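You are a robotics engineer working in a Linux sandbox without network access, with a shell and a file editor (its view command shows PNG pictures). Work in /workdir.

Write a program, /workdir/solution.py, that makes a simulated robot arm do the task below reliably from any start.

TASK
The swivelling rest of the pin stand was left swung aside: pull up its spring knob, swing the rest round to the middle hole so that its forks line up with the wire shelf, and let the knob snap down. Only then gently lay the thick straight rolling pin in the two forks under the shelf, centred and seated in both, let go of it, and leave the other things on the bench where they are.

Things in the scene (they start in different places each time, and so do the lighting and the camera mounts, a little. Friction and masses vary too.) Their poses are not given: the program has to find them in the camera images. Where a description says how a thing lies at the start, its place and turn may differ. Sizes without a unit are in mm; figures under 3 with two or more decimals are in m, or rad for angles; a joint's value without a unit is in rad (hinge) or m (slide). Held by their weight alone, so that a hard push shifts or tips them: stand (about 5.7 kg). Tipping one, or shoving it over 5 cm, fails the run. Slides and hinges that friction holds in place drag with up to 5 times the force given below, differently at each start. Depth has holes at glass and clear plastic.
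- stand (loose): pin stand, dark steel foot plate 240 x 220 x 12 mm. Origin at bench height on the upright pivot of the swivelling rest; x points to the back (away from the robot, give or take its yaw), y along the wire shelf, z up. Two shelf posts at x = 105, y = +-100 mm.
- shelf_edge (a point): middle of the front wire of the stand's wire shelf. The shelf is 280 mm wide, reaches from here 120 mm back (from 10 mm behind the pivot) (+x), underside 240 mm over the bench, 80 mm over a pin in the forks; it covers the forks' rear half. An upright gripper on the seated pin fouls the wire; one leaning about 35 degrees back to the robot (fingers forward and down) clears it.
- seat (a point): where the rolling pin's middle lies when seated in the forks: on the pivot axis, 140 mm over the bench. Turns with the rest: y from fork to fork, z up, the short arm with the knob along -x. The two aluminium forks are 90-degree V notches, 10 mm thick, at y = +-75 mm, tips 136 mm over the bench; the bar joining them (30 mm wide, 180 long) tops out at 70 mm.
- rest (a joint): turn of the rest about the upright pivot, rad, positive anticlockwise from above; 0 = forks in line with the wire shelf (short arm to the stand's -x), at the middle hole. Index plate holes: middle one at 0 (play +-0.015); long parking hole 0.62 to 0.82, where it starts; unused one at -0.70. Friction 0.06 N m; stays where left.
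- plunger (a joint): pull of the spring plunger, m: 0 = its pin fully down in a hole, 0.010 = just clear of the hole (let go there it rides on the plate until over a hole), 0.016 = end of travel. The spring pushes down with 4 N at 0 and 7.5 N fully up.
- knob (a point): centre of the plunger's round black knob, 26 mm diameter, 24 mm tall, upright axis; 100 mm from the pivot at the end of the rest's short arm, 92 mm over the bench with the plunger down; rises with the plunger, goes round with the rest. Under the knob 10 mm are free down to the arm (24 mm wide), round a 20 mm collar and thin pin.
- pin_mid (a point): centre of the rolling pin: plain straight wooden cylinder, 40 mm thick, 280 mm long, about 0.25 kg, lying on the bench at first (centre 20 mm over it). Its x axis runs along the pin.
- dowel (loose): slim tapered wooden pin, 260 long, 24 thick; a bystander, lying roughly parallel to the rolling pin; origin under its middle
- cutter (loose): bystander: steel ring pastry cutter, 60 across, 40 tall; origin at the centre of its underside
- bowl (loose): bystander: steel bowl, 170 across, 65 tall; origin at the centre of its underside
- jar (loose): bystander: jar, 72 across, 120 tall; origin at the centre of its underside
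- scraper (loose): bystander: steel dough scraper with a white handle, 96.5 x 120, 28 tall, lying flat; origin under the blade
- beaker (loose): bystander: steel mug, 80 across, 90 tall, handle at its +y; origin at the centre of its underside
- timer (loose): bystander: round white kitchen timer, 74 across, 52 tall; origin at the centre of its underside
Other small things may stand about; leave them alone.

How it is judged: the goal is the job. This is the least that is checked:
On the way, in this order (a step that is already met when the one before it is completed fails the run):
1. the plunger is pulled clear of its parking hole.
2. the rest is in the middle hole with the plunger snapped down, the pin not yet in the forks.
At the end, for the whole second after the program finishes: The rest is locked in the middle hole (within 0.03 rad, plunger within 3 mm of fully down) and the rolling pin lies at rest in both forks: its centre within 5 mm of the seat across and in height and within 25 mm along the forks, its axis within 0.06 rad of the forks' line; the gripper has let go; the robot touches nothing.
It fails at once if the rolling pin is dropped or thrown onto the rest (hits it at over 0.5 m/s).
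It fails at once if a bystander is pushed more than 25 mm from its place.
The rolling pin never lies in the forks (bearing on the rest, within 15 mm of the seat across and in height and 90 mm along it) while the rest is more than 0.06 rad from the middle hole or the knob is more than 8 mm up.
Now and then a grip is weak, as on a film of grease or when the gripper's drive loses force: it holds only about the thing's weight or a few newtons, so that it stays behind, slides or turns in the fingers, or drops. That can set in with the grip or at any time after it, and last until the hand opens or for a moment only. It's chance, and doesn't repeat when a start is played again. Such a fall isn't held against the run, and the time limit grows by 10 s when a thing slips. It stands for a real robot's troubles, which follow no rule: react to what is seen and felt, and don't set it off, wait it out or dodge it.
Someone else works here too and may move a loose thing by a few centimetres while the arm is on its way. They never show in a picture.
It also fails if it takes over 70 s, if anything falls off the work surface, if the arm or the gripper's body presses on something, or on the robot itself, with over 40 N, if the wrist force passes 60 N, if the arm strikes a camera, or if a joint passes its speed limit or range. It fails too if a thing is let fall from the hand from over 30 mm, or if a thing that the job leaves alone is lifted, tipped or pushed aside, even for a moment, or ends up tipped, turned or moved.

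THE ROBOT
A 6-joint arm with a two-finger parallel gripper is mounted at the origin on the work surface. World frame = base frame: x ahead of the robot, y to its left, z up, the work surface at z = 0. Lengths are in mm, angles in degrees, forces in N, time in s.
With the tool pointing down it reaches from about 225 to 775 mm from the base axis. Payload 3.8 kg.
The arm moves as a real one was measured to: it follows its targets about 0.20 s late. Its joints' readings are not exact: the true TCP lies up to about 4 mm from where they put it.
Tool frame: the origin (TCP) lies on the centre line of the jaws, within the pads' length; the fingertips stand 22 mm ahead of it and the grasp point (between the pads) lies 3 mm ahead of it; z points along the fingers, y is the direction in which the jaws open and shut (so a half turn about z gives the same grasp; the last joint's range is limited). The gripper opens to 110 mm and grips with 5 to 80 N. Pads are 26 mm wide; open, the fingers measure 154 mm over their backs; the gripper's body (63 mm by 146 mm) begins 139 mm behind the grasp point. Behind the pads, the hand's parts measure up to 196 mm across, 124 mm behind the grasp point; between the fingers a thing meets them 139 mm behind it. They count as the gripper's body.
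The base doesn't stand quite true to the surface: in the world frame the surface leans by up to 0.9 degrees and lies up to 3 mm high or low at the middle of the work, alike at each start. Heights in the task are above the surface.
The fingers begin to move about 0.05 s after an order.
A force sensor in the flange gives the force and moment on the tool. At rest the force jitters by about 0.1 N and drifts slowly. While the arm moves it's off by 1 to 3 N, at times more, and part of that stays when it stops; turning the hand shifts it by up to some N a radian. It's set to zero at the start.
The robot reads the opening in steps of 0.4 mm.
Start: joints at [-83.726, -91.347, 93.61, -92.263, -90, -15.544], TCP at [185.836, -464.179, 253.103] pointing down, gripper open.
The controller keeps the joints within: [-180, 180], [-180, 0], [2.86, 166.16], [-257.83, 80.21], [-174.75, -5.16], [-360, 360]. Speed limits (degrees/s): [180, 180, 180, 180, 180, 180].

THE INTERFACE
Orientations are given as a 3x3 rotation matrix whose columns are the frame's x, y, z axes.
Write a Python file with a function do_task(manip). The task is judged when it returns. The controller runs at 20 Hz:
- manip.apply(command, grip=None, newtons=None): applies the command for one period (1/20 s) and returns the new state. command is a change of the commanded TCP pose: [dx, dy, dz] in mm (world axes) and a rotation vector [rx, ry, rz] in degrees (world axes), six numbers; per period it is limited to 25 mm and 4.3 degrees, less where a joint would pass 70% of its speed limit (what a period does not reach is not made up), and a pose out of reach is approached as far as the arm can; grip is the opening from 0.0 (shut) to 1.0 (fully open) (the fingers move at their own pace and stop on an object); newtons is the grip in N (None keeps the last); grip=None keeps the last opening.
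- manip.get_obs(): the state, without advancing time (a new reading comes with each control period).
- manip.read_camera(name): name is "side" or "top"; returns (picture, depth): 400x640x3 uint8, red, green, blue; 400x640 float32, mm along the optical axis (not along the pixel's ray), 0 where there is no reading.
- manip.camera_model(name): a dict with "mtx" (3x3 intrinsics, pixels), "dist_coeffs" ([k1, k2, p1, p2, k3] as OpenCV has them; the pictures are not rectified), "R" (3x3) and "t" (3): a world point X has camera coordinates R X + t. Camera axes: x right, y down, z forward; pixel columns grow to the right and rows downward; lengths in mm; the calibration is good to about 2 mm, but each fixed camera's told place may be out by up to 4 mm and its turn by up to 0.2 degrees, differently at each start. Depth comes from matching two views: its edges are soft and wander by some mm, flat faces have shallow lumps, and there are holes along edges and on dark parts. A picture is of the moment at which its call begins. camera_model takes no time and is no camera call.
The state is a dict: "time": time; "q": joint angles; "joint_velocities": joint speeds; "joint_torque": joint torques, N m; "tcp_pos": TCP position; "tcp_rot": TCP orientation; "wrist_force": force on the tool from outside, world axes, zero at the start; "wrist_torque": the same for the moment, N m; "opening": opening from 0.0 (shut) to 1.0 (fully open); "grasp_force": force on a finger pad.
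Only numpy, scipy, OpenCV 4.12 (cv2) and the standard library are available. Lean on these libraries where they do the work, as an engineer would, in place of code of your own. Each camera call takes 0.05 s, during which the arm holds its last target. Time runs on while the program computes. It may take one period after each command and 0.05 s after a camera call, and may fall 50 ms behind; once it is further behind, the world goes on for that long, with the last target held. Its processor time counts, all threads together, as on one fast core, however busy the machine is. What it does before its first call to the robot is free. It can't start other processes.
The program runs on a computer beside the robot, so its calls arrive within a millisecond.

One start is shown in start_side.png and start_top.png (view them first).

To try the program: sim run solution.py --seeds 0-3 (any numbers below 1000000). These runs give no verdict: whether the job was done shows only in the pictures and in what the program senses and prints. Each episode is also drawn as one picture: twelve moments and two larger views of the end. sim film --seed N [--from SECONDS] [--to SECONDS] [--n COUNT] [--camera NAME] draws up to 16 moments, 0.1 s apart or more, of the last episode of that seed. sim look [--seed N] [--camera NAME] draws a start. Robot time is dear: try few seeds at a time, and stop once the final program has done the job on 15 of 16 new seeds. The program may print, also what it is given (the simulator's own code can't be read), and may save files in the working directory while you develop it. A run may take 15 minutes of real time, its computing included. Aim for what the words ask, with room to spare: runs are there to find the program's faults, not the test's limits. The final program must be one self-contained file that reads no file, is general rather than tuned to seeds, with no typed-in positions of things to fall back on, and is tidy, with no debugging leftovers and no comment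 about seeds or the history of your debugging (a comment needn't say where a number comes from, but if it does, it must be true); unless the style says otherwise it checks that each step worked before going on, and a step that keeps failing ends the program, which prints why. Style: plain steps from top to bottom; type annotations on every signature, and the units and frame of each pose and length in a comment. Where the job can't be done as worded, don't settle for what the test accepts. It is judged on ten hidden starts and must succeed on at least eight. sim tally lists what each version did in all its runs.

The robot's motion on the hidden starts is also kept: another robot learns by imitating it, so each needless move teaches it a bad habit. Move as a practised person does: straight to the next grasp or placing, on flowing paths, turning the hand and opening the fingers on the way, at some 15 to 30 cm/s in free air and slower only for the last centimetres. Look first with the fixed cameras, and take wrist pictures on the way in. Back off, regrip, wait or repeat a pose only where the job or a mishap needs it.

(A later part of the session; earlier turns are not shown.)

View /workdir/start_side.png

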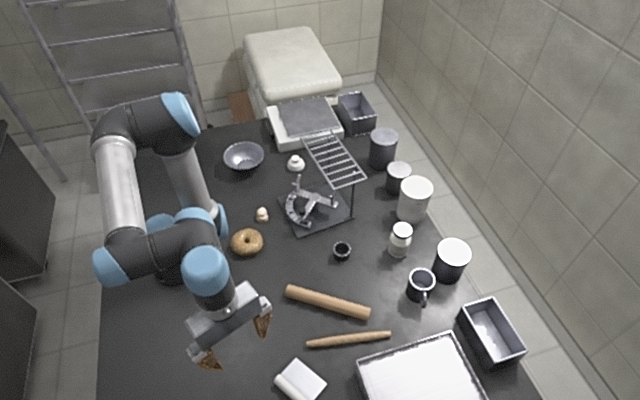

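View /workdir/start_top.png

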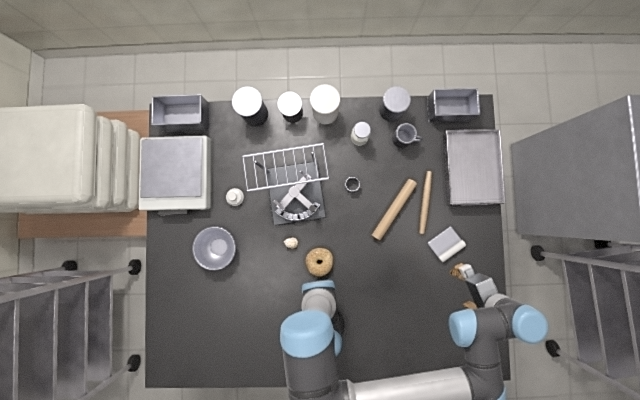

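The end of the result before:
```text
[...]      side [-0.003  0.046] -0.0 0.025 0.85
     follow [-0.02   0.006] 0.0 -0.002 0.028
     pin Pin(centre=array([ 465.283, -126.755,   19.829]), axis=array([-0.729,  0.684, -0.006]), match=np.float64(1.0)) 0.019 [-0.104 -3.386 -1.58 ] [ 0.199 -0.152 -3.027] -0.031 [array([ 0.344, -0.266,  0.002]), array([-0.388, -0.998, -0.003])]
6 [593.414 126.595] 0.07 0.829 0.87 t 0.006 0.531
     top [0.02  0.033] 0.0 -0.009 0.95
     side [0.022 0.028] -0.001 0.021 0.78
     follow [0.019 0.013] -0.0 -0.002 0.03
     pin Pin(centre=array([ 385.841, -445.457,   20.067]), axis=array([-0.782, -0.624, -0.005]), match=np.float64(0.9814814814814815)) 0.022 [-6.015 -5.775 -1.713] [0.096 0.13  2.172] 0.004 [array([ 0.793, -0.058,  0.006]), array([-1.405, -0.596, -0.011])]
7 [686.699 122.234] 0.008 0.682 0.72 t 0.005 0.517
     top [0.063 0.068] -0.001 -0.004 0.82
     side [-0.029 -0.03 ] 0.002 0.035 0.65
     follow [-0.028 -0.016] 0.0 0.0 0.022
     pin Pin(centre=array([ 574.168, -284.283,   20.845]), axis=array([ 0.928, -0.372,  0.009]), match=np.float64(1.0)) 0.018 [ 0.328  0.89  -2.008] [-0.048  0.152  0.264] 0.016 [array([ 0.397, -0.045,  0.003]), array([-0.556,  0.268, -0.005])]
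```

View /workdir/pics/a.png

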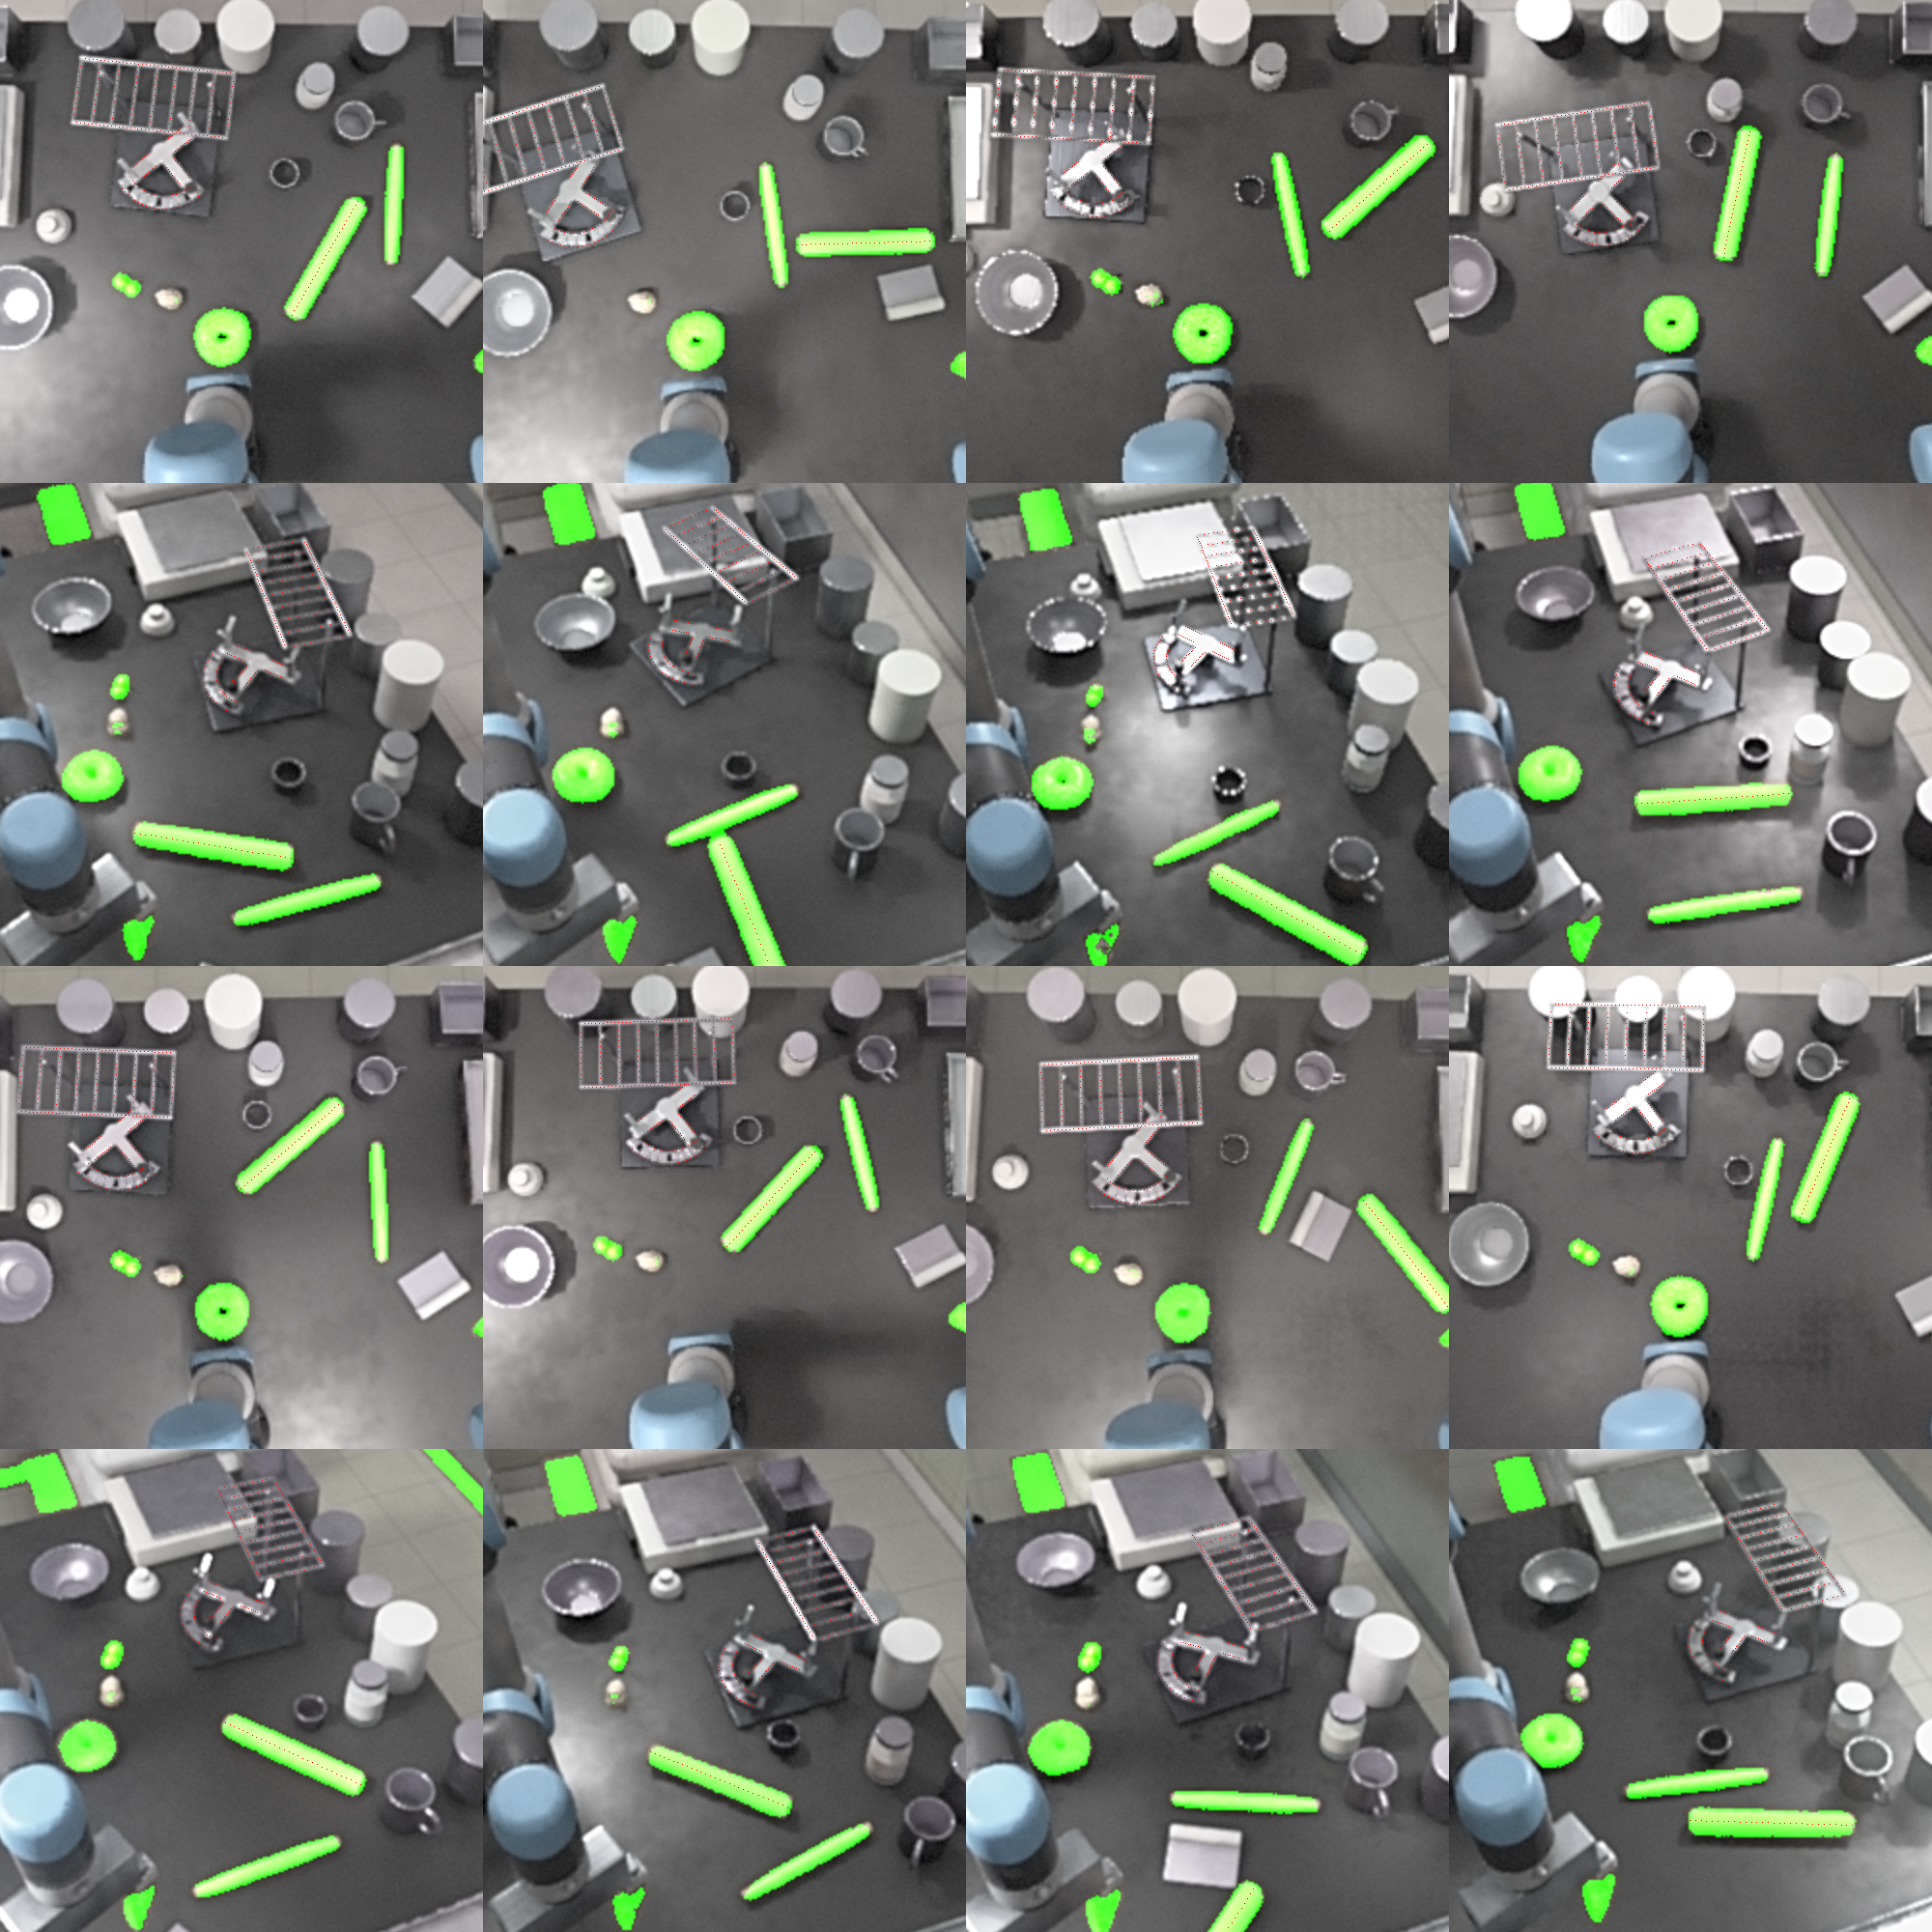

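```bash
cd /workdir; cat p1.py > e1.py; cat >> e1.py <<'E'

import pickle
def hand(axes,lean,flip):
    z=axes@[np.sin(lean),0,-np.cos(lean)];y=flip*axes[:,1]
    return np.column_stack([np.cross(y,z),y,z])
def do_task(m):
    np.set_printoptions(precision=1,suppress=True,linewidth=200)
    C=[Camera(m,'top'),Camera(m,'side')]
    for c in C:c.shoot()
    b=measure_bench(C);s=find_stand(*C,b);o=m.get_obs();print(s,o['time'])
    st=dict(p=o['tcp_pos'].copy(),R=o['tcp_rot'].copy())
    def go(p,R,grip=None,n=None,tag=''):
        o=m.apply(np.r_[p-st['p'],np.degrees(Rotation.from_matrix(R@st['R'].T).as_rotvec())],grip,n);st.update(p=p,R=R)
        if tag:
            g=s.axes().T@(o['tcp_pos']+3*o['tcp_rot'][:,2]-s.world([0,0,0]));a=np.arctan2(-g[1],-g[0])
            c=s.axes().T@(p+3*R[:,2]-s.world([0,0,0]))
            print(tag,'%.2f cmd a %.1f z %.1f | a %.1f r %.1f z %.1f op %.1f gf %.1f'%(o['time'],100*np.arctan2(-c[1],-c[0]),c[2],a*100,np.hypot(*g[:2]),g[2],o['opening']*110,o['grasp_force']),s.axes(a).T@o['wrist_force'])
        return o
    def K(a,z,back=0):
        R=hand(s.axes(a),.35,1);return s.world([-100,0,z],a)-(3+back)*R[:,2],R
    def line(p,R,T,grip=None,n=None,tag=''):
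        p0=st['p'];sl=Slerp([0,1],Rotation.from_matrix([st['R'],R]))
        for t in np.linspace(0,1,int(T*20)+1)[1:]:
            u=t*t*(3-2*t);go(p0+u*(p-p0),sl(u).as_matrix(),grip,n,tag)
    line(*K(s.rest,97,90),3.2,.5,25)
    line(*K(s.rest,97),.9,tag='dn')
    for i in range(18):go(*K(s.rest,97),0 if i>3 else None,tag='cl')
    for z in np.r_[np.linspace(97,112,11),[112]*6]:go(*K(s.rest,z),tag='up')
    for t in np.linspace(0,1,24):go(*K(s.rest+(.1-s.rest)*t*t*(3-2*t),112),tag='sw')
    for z in np.r_[np.linspace(112,106,7),[106]*7]:go(*K(.1,z),tag='lo')
    for i in range(8):go(*K(.1,106),29/110,tag='op')
    for a in np.arange(.1,-.1,-.005):
        o=go(*K(a,106),tag='pu')
        if abs((s.axes(a).T@o['wrist_force'])[1])>14:break
    for i in range(6):go(*K(a+.02,106),.5,tag='re')
    line(*K(0,106,120),1)
    line(np.array([400,-300,250.]),st['R'],2)
    for c in C:c.shoot()
    print(follow_stand(C,s))
E
sim run e1.py --seeds 0
```

```text
seed 0: ran (15.33 s, 0.38 s of it while the program computed)
  peaks (forces smoothed over 0.04 s; joint_speed as a share of its limit): {'wrist_N': 15.12, 'joint_speed': 0.38}
  printed:
    Stand(bench=Bench(slope=array([ 0., -0.])), xy=array([634.4, 149.7]), yaw=np.float64(-0.09230044643359948), rest=np.float64(0.7842818124082916), match=np.float64(0.8656716417910447)) 0.4833
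    dn 3.73 cmd a 78.4 z 180.8 | a 79.8 r 136.6 z 182.2 op 54.9 gf 0.0 [-6.8 -0.1 -1.9]
    dn 3.78 cmd a 78.4 z 178.6 | a 79.3 r 134.6 z 181.9 op 54.9 gf 0.0 [-7.5 -0.6 -1.1]
    dn 3.83 cmd a 78.4 z 175.3 | a 79.0 r 133.0 z 181.4 op 54.9 gf 0.0 [-7.4 -0.7 -0.8]
    dn 3.88 cmd a 78.4 z 170.9 | a 78.8 r 131.8 z 180.4 op 54.9 gf 0.0 [-7.3 -0.7 -1. ]
    dn 3.93 cmd a 78.4 z 165.6 | a 78.7 r 130.6 z 178.6 op 54.9 gf 0.0 [-7.7  0.5 -1.4]
    dn 3.98 cmd a 78.4 z 159.6 | a 78.7 r 129.3 z 176.0 op 54.9 gf 0.0 [-7.7  0.2 -0.2]
    dn 4.03 cmd a 78.4 z 153.1 | a 78.6 r 127.7 z 172.4 op 54.9 gf 0.0 [-7.6  0.4 -0.2]
    dn 4.08 cmd a 78.4 z 146.3 | a 78.6 r 126.0 z 168.1 op 54.9 gf 0.0 [-7.7 -1.  -0.7]
    dn 4.13 cmd a 78.4 z 139.3 | a 78.7 r 124.0 z 163.0 op 54.9 gf 0.0 [-8.3 -1.8 -0.8]
    dn 4.18 cmd a 78.4 z 132.3 | a 78.7 r 121.9 z 157.3 op 54.9 gf 0.0 [-7.9 -1.1 -1.1]
    dn 4.23 cmd a 78.4 z 125.4 | a 78.7 r 119.6 z 151.2 op 54.9 gf 0.0 [-7.9 -1.2 -0.7]
    dn 4.28 cmd a 78.4 z 118.9 | a 78.7 r 117.2 z 144.7 op 54.9 gf 0.0 [-7.3 -0.3 -1.4]
    dn 4.33 cmd a 78.4 z 112.9 | a 78.7 r 114.8 z 138.1 op 54.9 gf 0.0 [-7.7  0.1 -1.3]
    dn 4.38 cmd a 78.4 z 107.7 | a 78.7 r 112.4 z 131.5 op 54.9 gf 0.0 [-7.9  0.8 -1.6]
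    dn 4.43 cmd a 78.4 z 103.3 | a 78.7 r 110.1 z 125.1 op 54.9 gf 0.0 [-7.2  0.2 -1.4]
    dn 4.48 cmd a 78.4 z 99.9 | a 78.7 r 108.0 z 119.1 op 54.9 gf 0.0 [-6.9  0.3 -1.7]
    dn 4.53 cmd a 78.4 z 97.8 | a 78.6 r 106.0 z 113.7 op 54.9 gf 0.0 [-6.5  0.  -2.1]
    dn 4.58 cmd a 78.4 z 97.0 | a 78.6 r 104.3 z 108.9 op 54.9 gf 0.0 [-6.9 -0.5 -1.9]
    cl 4.63 cmd a 78.4 z 97.0 | a 78.5 r 103.0 z 105.1 op 54.9 gf 0.0 [-6.7 -0.2 -1.9]
    cl 4.68 cmd a 78.4 z 97.0 | a 78.4 r 102.0 z 102.2 op 54.9 gf 0.0 [-8.  -0.5 -1.4]
    cl 4.73 cmd a 78.4 z 97.0 | a 78.4 r 101.3 z 100.2 op 54.9 gf 0.0 [-7.1 -0.6 -1.4]
    cl 4.78 cmd a 78.4 z 97.0 | a 78.4 r 100.8 z 99.0 op 54.9 gf 0.0 [-7.5 -0.3 -1.9]
    cl 4.83 cmd a 78.4 z 97.0 | a 78.4 r 100.5 z 98.2 op 54.9 gf 0.0 [-7.3 -0.3 -1.6]
    cl 4.88 cmd a 78.4 z 97.0 | a 78.4 r 100.3 z 97.8 op 46.0 gf 0.0 [-7.4 -0.3 -1.4]
    cl 4.93 cmd a 78.4 z 97.0 | a 78.4 r 100.2 z 97.5 op 29.2 gf 0.0 [-7.  -0.1 -1.5]
    cl 4.98 cmd a 78.4 z 97.0 | a 78.5 r 100.2 z 97.3 op 23.2 gf 25.0 [-10.5   0.9   2.2]
    cl 5.03 cmd a 78.4 z 97.0 | a 78.5 r 100.1 z 97.3 op 23.2 gf 25.0 [-11.8   1.3   3.8]
    cl 5.08 cmd a 78.4 z 97.0 | a 78.6 r 100.1 z 97.3 op 23.2 gf 25.0 [-12.3   1.3   4.4]
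    cl 5.13 cmd a 78.4 z 97.0 | a 78.6 r 100.1 z 97.3 op 23.2 gf 25.0 [-12.9   1.4   4.7]
    cl 5.18 cmd a 78.4 z 97.0 | a 78.6 r 100.1 z 97.3 op 23.2 gf 25.0 [-12.7   1.4   4.7]
    cl 5.23 cmd a 78.4 z 97.0 | a 78.6 r 100.1 z 97.3 op 23.2 gf 25.0 [-13.    1.3   5.2]
    cl 5.28 cmd a 78.4 z 97.0 | a 78.6 r 100.1 z 97.3 op 23.2 gf 25.0 [-12.9   1.4   5. ]
    cl 5.33 cmd a 78.4 z 97.0 | a 78.6 r 100.1 z 97.3 op 23.2 gf 25.0 [-13.2   1.4   5.3]
    cl 5.38 cmd a 78.4 z 97.0 | a 78.6 r 100.1 z 97.3 op 23.2 gf 25.0 [-12.9   1.4   5.3]
    cl 5.43 cmd a 78.4 z 97.0 | a 78.6 r 100.1 z 97.3 op 23.2 gf 25.0 [-13.    1.6   5. ]
    cl 5.48 cmd a 78.4 z 97.0 | a 78.6 r 100.1 z 97.3 op 23.2 gf 25.0 [-13.    1.5   5.2]
    up 5.53 cmd a 78.4 z 97.0 | a 78.6 r 100.1 z 97.3 op 23.2 gf 25.0 [-13.2   1.4   4.9]
    up 5.58 cmd a 78.4 z 98.5 | a 78.6 r 100.1 z 97.3 op 23.2 gf 25.0 [-13.1   1.4   5.1]
    up 5.63 cmd a 78.4 z 100.0 | a 78.6 r 100.1 z 97.4 op 23.2 gf 25.0 [-11.3   0.5   1.7]
    up 5.68 cmd a 78.4 z 101.5 | a 78.5 r 100.2 z 97.6 op 23.2 gf 25.0 [-6.1 -2.7 -6.1]
    up 5.73 cmd a 78.4 z 103.0 | a 78.5 r 100.2 z 98.2 op 23.2 gf 25.0 [-5.8 -3.1 -5.6]
    up 5.78 cmd a 78.4 z 104.5 | a 78.5 r 100.2 z 99.1 op 23.2 gf 25.0 [-6.  -2.9 -6.3]
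    up 5.83 cmd a 78.4 z 106.0 | a 78.5 r 100.2 z 100.3 op 23.2 gf 25.0 [-5.6 -2.6 -7.1]
    up 5.88 cmd a 78.4 z 107.5 | a 78.5 r 100.2 z 101.6 op 23.2 gf 25.0 [-5.6 -3.  -6.8]
    up 5.93 cmd a 78.4 z 109.0 | a 78.5 r 100.2 z 103.0 op 23.2 gf 25.0 [-5.  -2.8 -7.4]
    up 5.98 cmd a 78.4 z 110.5 | a 78.5 r 100.2 z 104.4 op 23.2 gf 25.0 [-5.2 -2.5 -7.4]
    up 6.03 cmd a 78.4 z 112.0 | a 78.4 r 100.2 z 105.8 op 23.2 gf 25.0 [-5.  -2.5 -8.1]
    up 6.08 cmd a 78.4 z 112.0 | a 78.4 r 100.3 z 107.2 op 23.2 gf 25.0 [-4.7 -2.1 -8.9]
    up 6.13 cmd a 78.4 z 112.0 | a 78.4 r 100.3 z 108.6 op 23.2 gf 25.0 [-5.5 -2.3 -8.8]
    up 6.18 cmd a 78.4 z 112.0 | a 78.4 r 100.3 z 109.6 op 23.2 gf 25.0 [-5.1 -2.5 -8.5]
    up 6.23 cmd a 78.4 z 112.0 | a 78.4 r 100.3 z 110.3 op 23.2 gf 25.0 [-5.3 -2.9 -8.9]
    up 6.28 cmd a 78.4 z 112.0 | a 78.4 r 100.3 z 110.7 op 23.2 gf 25.0 [-5.2 -2.5 -9.5]
    up 6.33 cmd a 78.4 z 112.0 | a 78.4 r 100.3 z 111.0 op 23.2 gf 25.0 [-4.7 -2.8 -9.3]
    sw 6.38 cmd a 78.4 z 112.0 | a 78.4 r 100.3 z 111.2 op 23.2 gf 25.0 [-4.5 -2.8 -9.4]
    sw 6.43 cmd a 78.1 z 112.0 | a 78.4 r 100.3 z 111.3 op 23.2 gf 25.0 [-4.5 -2.8 -9.3]
    sw 6.48 cmd a 77.0 z 112.0 | a 78.4 r 100.3 z 111.4 op 23.2 gf 25.0 [-4.3 -2.8 -9.3]
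    sw 6.53 cmd a 75.2 z 112.0 | a 78.2 r 100.3 z 111.4 op 23.2 gf 25.0 [-4.9 -3.2 -9.2]
    sw 6.58 cmd a 72.9 z 112.0 | a 77.7 r 100.3 z 111.4 op 23.2 gf 25.0 [-4.6 -3.  -9.2]
    sw 6.63 cmd a 70.1 z 112.0 | a 76.9 r 100.3 z 111.4 op 23.2 gf 25.0 [-4.5 -2.9 -9.1]
    sw 6.68 cmd a 66.9 z 112.0 | a 75.5 r 100.3 z 111.4 op 23.2 gf 25.0 [-4.  -3.8 -8.9]
    sw 6.73 cmd a 63.3 z 112.0 | a 73.7 r 100.3 z 111.4 op 23.2 gf 25.0 [-5.  -3.6 -8.9]
    sw 6.78 cmd a 59.4 z 112.0 | a 71.4 r 100.2 z 111.3 op 23.2 gf 25.0 [-5.6 -3.4 -9.1]
    sw 6.83 cmd a 55.2 z 112.0 | a 68.6 r 100.2 z 111.3 op 23.2 gf 25.0 [-4.9 -3.9 -8.8]
    sw 6.88 cmd a 50.9 z 112.0 | a 65.4 r 100.1 z 111.2 op 23.2 gf 25.0 [-4.4 -3.8 -7.8]
    sw 6.93 cmd a 46.4 z 112.0 | a 61.9 r 100.1 z 111.2 op 23.2 gf 25.0 [-4.9 -3.4 -8.3]
    sw 6.98 cmd a 42.0 z 112.0 | a 58.1 r 100.0 z 111.1 op 23.2 gf 25.0 [-4.8 -3.3 -8.6]
    sw 7.03 cmd a 37.6 z 112.0 | a 54.1 r 100.0 z 111.1 op 23.2 gf 25.0 [-4.6 -4.7 -8.7]
    sw 7.08 cmd a 33.2 z 112.0 | a 49.9 r 100.0 z 111.0 op 23.2 gf 25.0 [-4.2 -3.4 -8.6]
    sw 7.13 cmd a 29.1 z 112.0 | a 45.7 r 99.9 z 111.0 op 23.2 gf 25.0 [-4.6 -2.8 -7.9]
    sw 7.18 cmd a 25.2 z 112.0 | a 41.4 r 99.9 z 111.0 op 23.2 gf 25.0 [-3.9 -2.5 -8.3]
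    sw 7.23 cmd a 21.5 z 112.0 | a 37.2 r 99.9 z 111.1 op 23.2 gf 25.0 [-2.4 -2.1 -9.3]
    sw 7.28 cmd a 18.3 z 112.0 | a 33.0 r 99.9 z 111.1 op 23.2 gf 25.0 [-2.1 -3.3 -9.1]
    sw 7.33 cmd a 15.5 z 112.0 | a 29.1 r 99.9 z 111.1 op 23.2 gf 25.0 [-1.7 -3.2 -9. ]
    sw 7.38 cmd a 13.2 z 112.0 | a 25.4 r 99.9 z 111.1 op 23.2 gf 25.0 [-1.2 -2.9 -8.6]
    sw 7.43 cmd a 11.5 z 112.0 | a 22.0 r 99.9 z 111.2 op 23.2 gf 25.0 [-0.9 -2.4 -8.8]
    sw 7.48 cmd a 10.4 z 112.0 | a 19.0 r 99.9 z 111.2 op 23.2 gf 25.0 [-0.3 -2.2 -8.9]
    sw 7.53 cmd a 10.0 z 112.0 | a 16.4 r 100.0 z 111.3 op 23.2 gf 25.0 [ 0.3 -1.9 -8.9]
    lo 7.58 cmd a 10.0 z 112.0 | a 14.3 r 100.0 z 111.4 op 23.2 gf 25.0 [ 1.1 -2.4 -9.3]
    lo 7.63 cmd a 10.0 z 111.0 | a 12.8 r 100.0 z 111.5 op 23.2 gf 25.0 [ 0.6 -2.2 -9. ]
    lo 7.68 cmd a 10.0 z 110.0 | a 11.8 r 100.0 z 111.4 op 23.2 gf 25.0 [ 0.2 -2.3 -8.5]
    lo 7.73 cmd a 10.0 z 109.0 | a 11.1 r 100.0 z 111.1 op 23.2 gf 25.0 [ 0.8 -1.9 -8.7]
    lo 7.78 cmd a 10.0 z 108.0 | a 10.7 r 100.1 z 110.6 op 23.2 gf 25.0 [ 1.3 -1.9 -9. ]
    lo 7.83 cmd a 10.0 z 107.0 | a 10.5 r 100.0 z 110.0 op 23.2 gf 25.0 [ 0.9 -2.2 -8.1]
    lo 7.88 cmd a 10.0 z 106.0 | a 10.3 r 100.0 z 109.2 op 23.2 gf 25.0 [ 1.  -2.5 -7.6]
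    lo 7.93 cmd a 10.0 z 106.0 | a 10.2 r 100.0 z 108.3 op 23.2 gf 25.0 [ 1.2 -1.8 -8. ]
    lo 7.98 cmd a 10.0 z 106.0 | a 10.2 r 100.0 z 107.6 op 23.2 gf 25.0 [-3.3 -3.  -1.9]
    lo 8.03 cmd a 10.0 z 106.0 | a 10.1 r 99.9 z 107.2 op 23.2 gf 25.0 [-8.  -3.4  4.2]
    lo 8.08 cmd a 10.0 z 106.0 | a 10.1 r 99.9 z 107.1 op 23.2 gf 25.0 [-10.1  -3.3   7.3]
    lo 8.13 cmd a 10.0 z 106.0 | a 10.1 r 99.8 z 107.0 op 23.2 gf 25.0 [-11.7  -3.7   8.9]
    lo 8.18 cmd a 10.0 z 106.0 | a 10.1 r 99.8 z 106.9 op 23.2 gf 25.0 [-12.7  -3.8  10.4]
    lo 8.23 cmd a 10.0 z 106.0 | a 10.1 r 99.8 z 106.8 op 23.2 gf 25.0 [-13.2  -3.8  11.2]
    op 8.28 cmd a 10.0 z 106.0 | a 10.1 r 99.8 z 106.8 op 23.2 gf 25.0 [-13.6  -3.9  11.3]
    op 8.33 cmd a 10.0 z 106.0 | a 10.0 r 99.8 z 106.6 op 26.7 gf 0.0 [-4.4 -2.7 -1. ]
    op 8.38 cmd a 10.0 z 106.0 | a 10.0 r 100.0 z 106.2 op 28.2 gf 0.0 [-4.8 -2.  -1.1]
    op 8.43 cmd a 10.0 z 106.0 | a 10.0 r 100.0 z 106.1 op 28.9 gf 0.0 [-4.8 -2.3 -1. ]
    op 8.48 cmd a 10.0 z 106.0 | a 10.0 r 100.0 z 106.0 op 28.9 gf 0.0 [-4.6 -2.2 -1. ]
    op 8.53 cmd a 10.0 z 106.0 | a 10.0 r 100.0 z 106.0 op 28.9 gf 0.0 [-4.6 -2.  -1. ]
    op 8.58 cmd a 10.0 z 106.0 | a 10.0 r 100.0 z 106.0 op 28.9 gf 0.0 [-4.6 -1.8 -1.1]
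    op 8.63 cmd a 10.0 z 106.0 | a 10.0 r 100.0 z 106.0 op 28.9 gf 0.0 [-4.5 -2.2 -1.3]
    pu 8.68 cmd a 10.0 z 106.0 | a 10.0 r 100.0 z 106.0 op 28.9 gf 0.0 [-4.7 -2.1 -1.1]
    pu 8.73 cmd a 9.5 z 106.0 | a 10.0 r 100.0 z 106.0 op 28.9 gf 0.0 [-4.4 -2.2 -1. ]
    pu 8.78 cmd a 9.0 z 106.0 | a 10.0 r 100.0 z 106.0 op 28.9 gf 0.0 [-4.3 -2.1 -1.2]
    pu 8.83 cmd a 8.5 z 106.0 | a 9.8 r 100.0 z 106.0 op 28.9 gf 0.0 [-4.8 -2.2 -1.2]
    pu 8.88 cmd a 8.0 z 106.0 | a 9.6 r 100.0 z 106.0 op 28.9 gf 0.0 [-4.7 -2.1 -1.4]
    pu 8.93 cmd a 7.5 z 106.0 | a 9.2 r 100.0 z 106.0 op 28.9 gf 0.0 [-5.2 -2.2 -1.2]
    pu 8.98 cmd a 7.0 z 106.0 | a 8.8 r 100.0 z 106.0 op 28.9 gf 0.0 [-4.9 -2.6 -0.8]
    pu 9.03 cmd a 6.5 z 106.0 | a 8.4 r 100.0 z 106.0 op 28.9 gf 0.2 [-4.7 -3.2 -0.7]
    pu 9.08 cmd a 6.0 z 106.0 | a 8.0 r 100.0 z 106.0 op 28.9 gf 1.0 [-5.  -4.7 -1.2]
    pu 9.13 cmd a 5.5 z 106.0 | a 7.7 r 99.9 z 106.0 op 28.9 gf 1.6 [-4.1 -5.5 -1.3]
    pu 9.18 cmd a 5.0 z 106.0 | a 7.3 r 99.9 z 106.0 op 28.9 gf 1.7 [-4.1 -5.9 -1.1]
    pu 9.23 cmd a 4.5 z 106.0 | a 6.9 r 99.9 z 106.0 op 28.9 gf 1.7 [-4.2 -5.8 -1.4]
    pu 9.28 cmd a 4.0 z 106.0 | a 6.4 r 99.9 z 106.0 op 28.9 gf 1.7 [-3.8 -5.7 -1. ]
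    pu 9.33 cmd a 3.5 z 106.0 | a 5.9 r 99.9 z 106.0 op 28.9 gf 1.7 [-3.6 -5.4 -1.4]
    pu 9.38 cmd a 3.0 z 106.0 | a 5.4 r 99.9 z 106.0 op 28.9 gf 1.7 [-3.5 -5.4 -1.5]
    pu 9.43 cmd a 2.5 z 106.0 | a 4.9 r 99.9 z 106.0 op 28.9 gf 1.7 [-4.  -5.8 -1.3]
    pu 9.48 cmd a 2.0 z 106.0 | a 4.4 r 99.9 z 106.0 op 28.9 gf 1.7 [-3.6 -6.  -1.4]
    pu 9.53 cmd a 1.5 z 106.0 | a 3.9 r 99.9 z 106.0 op 28.9 gf 1.7 [-3.4 -5.9 -1.8]
    pu 9.58 cmd a 1.0 z 106.0 | a 3.4 r 99.9 z 106.0 op 28.9 gf 1.6 [-3.9 -5.6 -1.5]
    pu 9.63 cmd a 0.5 z 106.0 | a 2.8 r 99.9 z 106.0 op 28.9 gf 1.2 [-3.5 -4.9 -2. ]
    pu 9.68 cmd a 0.0 z 106.0 | a 2.2 r 100.0 z 105.9 op 28.9 gf 0.3 [-4.  -3.4 -2. ]
    pu 9.73 cmd a -0.5 z 106.0 | a 1.6 r 100.0 z 105.9 op 28.9 gf 0.1 [-4.1 -2.9 -2. ]
    pu 9.78 cmd a -1.0 z 106.0 | a 1.0 r 100.0 z 106.0 op 28.9 gf 0.0 [-4.2 -2.7 -1.5]
    pu 9.83 cmd a -1.5 z 106.0 | a 0.5 r 100.0 z 106.0 op 28.9 gf 0.0 [-4.  -2.5 -1.1]
    pu 9.88 cmd a -2.0 z 106.0 | a -0.1 r 100.0 z 106.0 op 28.9 gf 0.0 [-4.2 -2.8 -1.5]
    pu 9.93 cmd a -2.5 z 106.0 | a -0.6 r 100.0 z 106.0 op 28.9 gf 0.0 [-4.6 -2.4 -1.3]
    pu 9.98 cmd a -3.0 z 106.0 | a -1.1 r 100.0 z 106.0 op 28.9 gf 0.0 [-4.5 -2.5 -1.5]
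    pu 10.03 cmd a -3.5 z 106.0 | a -1.5 r 100.0 z 106.0 op 28.9 gf 0.4 [-4.2 -2.7 -2. ]
    pu 10.08 cmd a -4.0 z 106.0 | a -1.9 r 100.0 z 106.0 op 28.9 gf 0.9 [-3.7 -3.7 -1.5]
    pu 10.13 cmd a -4.5 z 106.0 | a -2.3 r 99.9 z 106.0 op 28.9 gf 0.9 [-3.2 -3.9 -1.8]
    pu 10.18 cmd a -5.0 z 106.0 | a -2.8 r 99.9 z 106.0 op 28.9 gf 0.9 [-3.6 -3.9 -1.6]
    pu 10.23 cmd a -5.5 z 106.0 | a -3.3 r 99.9 z 106.0 op 28.9 gf 0.9 [-4.  -4.2 -1.5]
    pu 10.28 cmd a -6.0 z 106.0 | a -3.8 r 99.9 z 106.0 op 28.9 gf 0.9 [-3.5 -4.5 -1.5]
    pu 10.33 cmd a -6.5 z 106.0 | a -4.3 r 99.9 z 106.0 op 28.9 gf 0.9 [-3.4 -4.3 -1.6]
    pu 10.38 cmd a -7.0 z 106.0 | a -4.8 r 99.9 z 106.0 op 28.9 gf 0.9 [-4.  -4.3 -1.4]
    pu 10.43 cmd a -7.5 z 106.0 | a -5.3 r 99.9 z 106.0 op 28.9 gf 1.4 [-3.4 -5.1 -1.4]
    pu 10.48 cmd a -8.0 z 106.0 | a -5.6 r 99.9 z 106.0 op 28.9 gf 1.9 [-3.2 -5.9 -1.2]
    pu 10.53 cmd a -8.5 z 106.0 | a -6.0 r 99.9 z 106.0 op 29.2 gf 2.5 [-3.3 -7.3 -1. ]
    pu 10.58 cmd a -9.0 z 106.0 | a -6.4 r 99.8 z 106.0 op 29.2 gf 3.2 [-3.3 -8.7 -0.7]
    pu 10.63 cmd a -9.5 z 106.0 | a -6.7 r 99.8 z 106.0 op 29.2 gf 3.9 [ -2.9 -10.6  -0.1]
    re 10.68 cmd a -7.5 z 106.0 | a -7.0 r 99.7 z 106.0 op 29.2 gf 4.7 [ -3.  -11.7   0.5]
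    re 10.73 cmd a -7.5 z 106.0 | a -7.9 r 99.8 z 106.1 op 38.1 gf 0.0 [-3.9 -1.7 -1.4]
    re 10.78 cmd a -7.5 z 106.0 | a -8.1 r 99.9 z 106.0 op 49.2 gf 0.0 [-4.2 -2.5 -1.2]
    re 10.83 cmd a -7.5 z 106.0 | a -8.0 r 100.0 z 106.0 op 52.7 gf 0.0 [-4.  -2.5 -1.2]
    re 10.88 cmd a -7.5 z 106.0 | a -7.8 r 100.0 z 106.0 op 54.2 gf 0.0 [-4.  -2.2 -0.8]
    re 10.93 cmd a -7.5 z 106.0 | a -7.7 r 100.0 z 106.0 op 54.9 gf 0.0 [-3.8 -2.4 -1.6]
    Stand(bench=Bench(slope=array([ 0., -0.])), xy=array([634.4, 149.9]), yaw=np.float64(-0.09290303658673948), rest=np.float64(-0.006479705196581161), match=np.float64(0.871268656716418))
seed 0 drawn, picture: /workdir/pics/film_9_0.png
1 run
```

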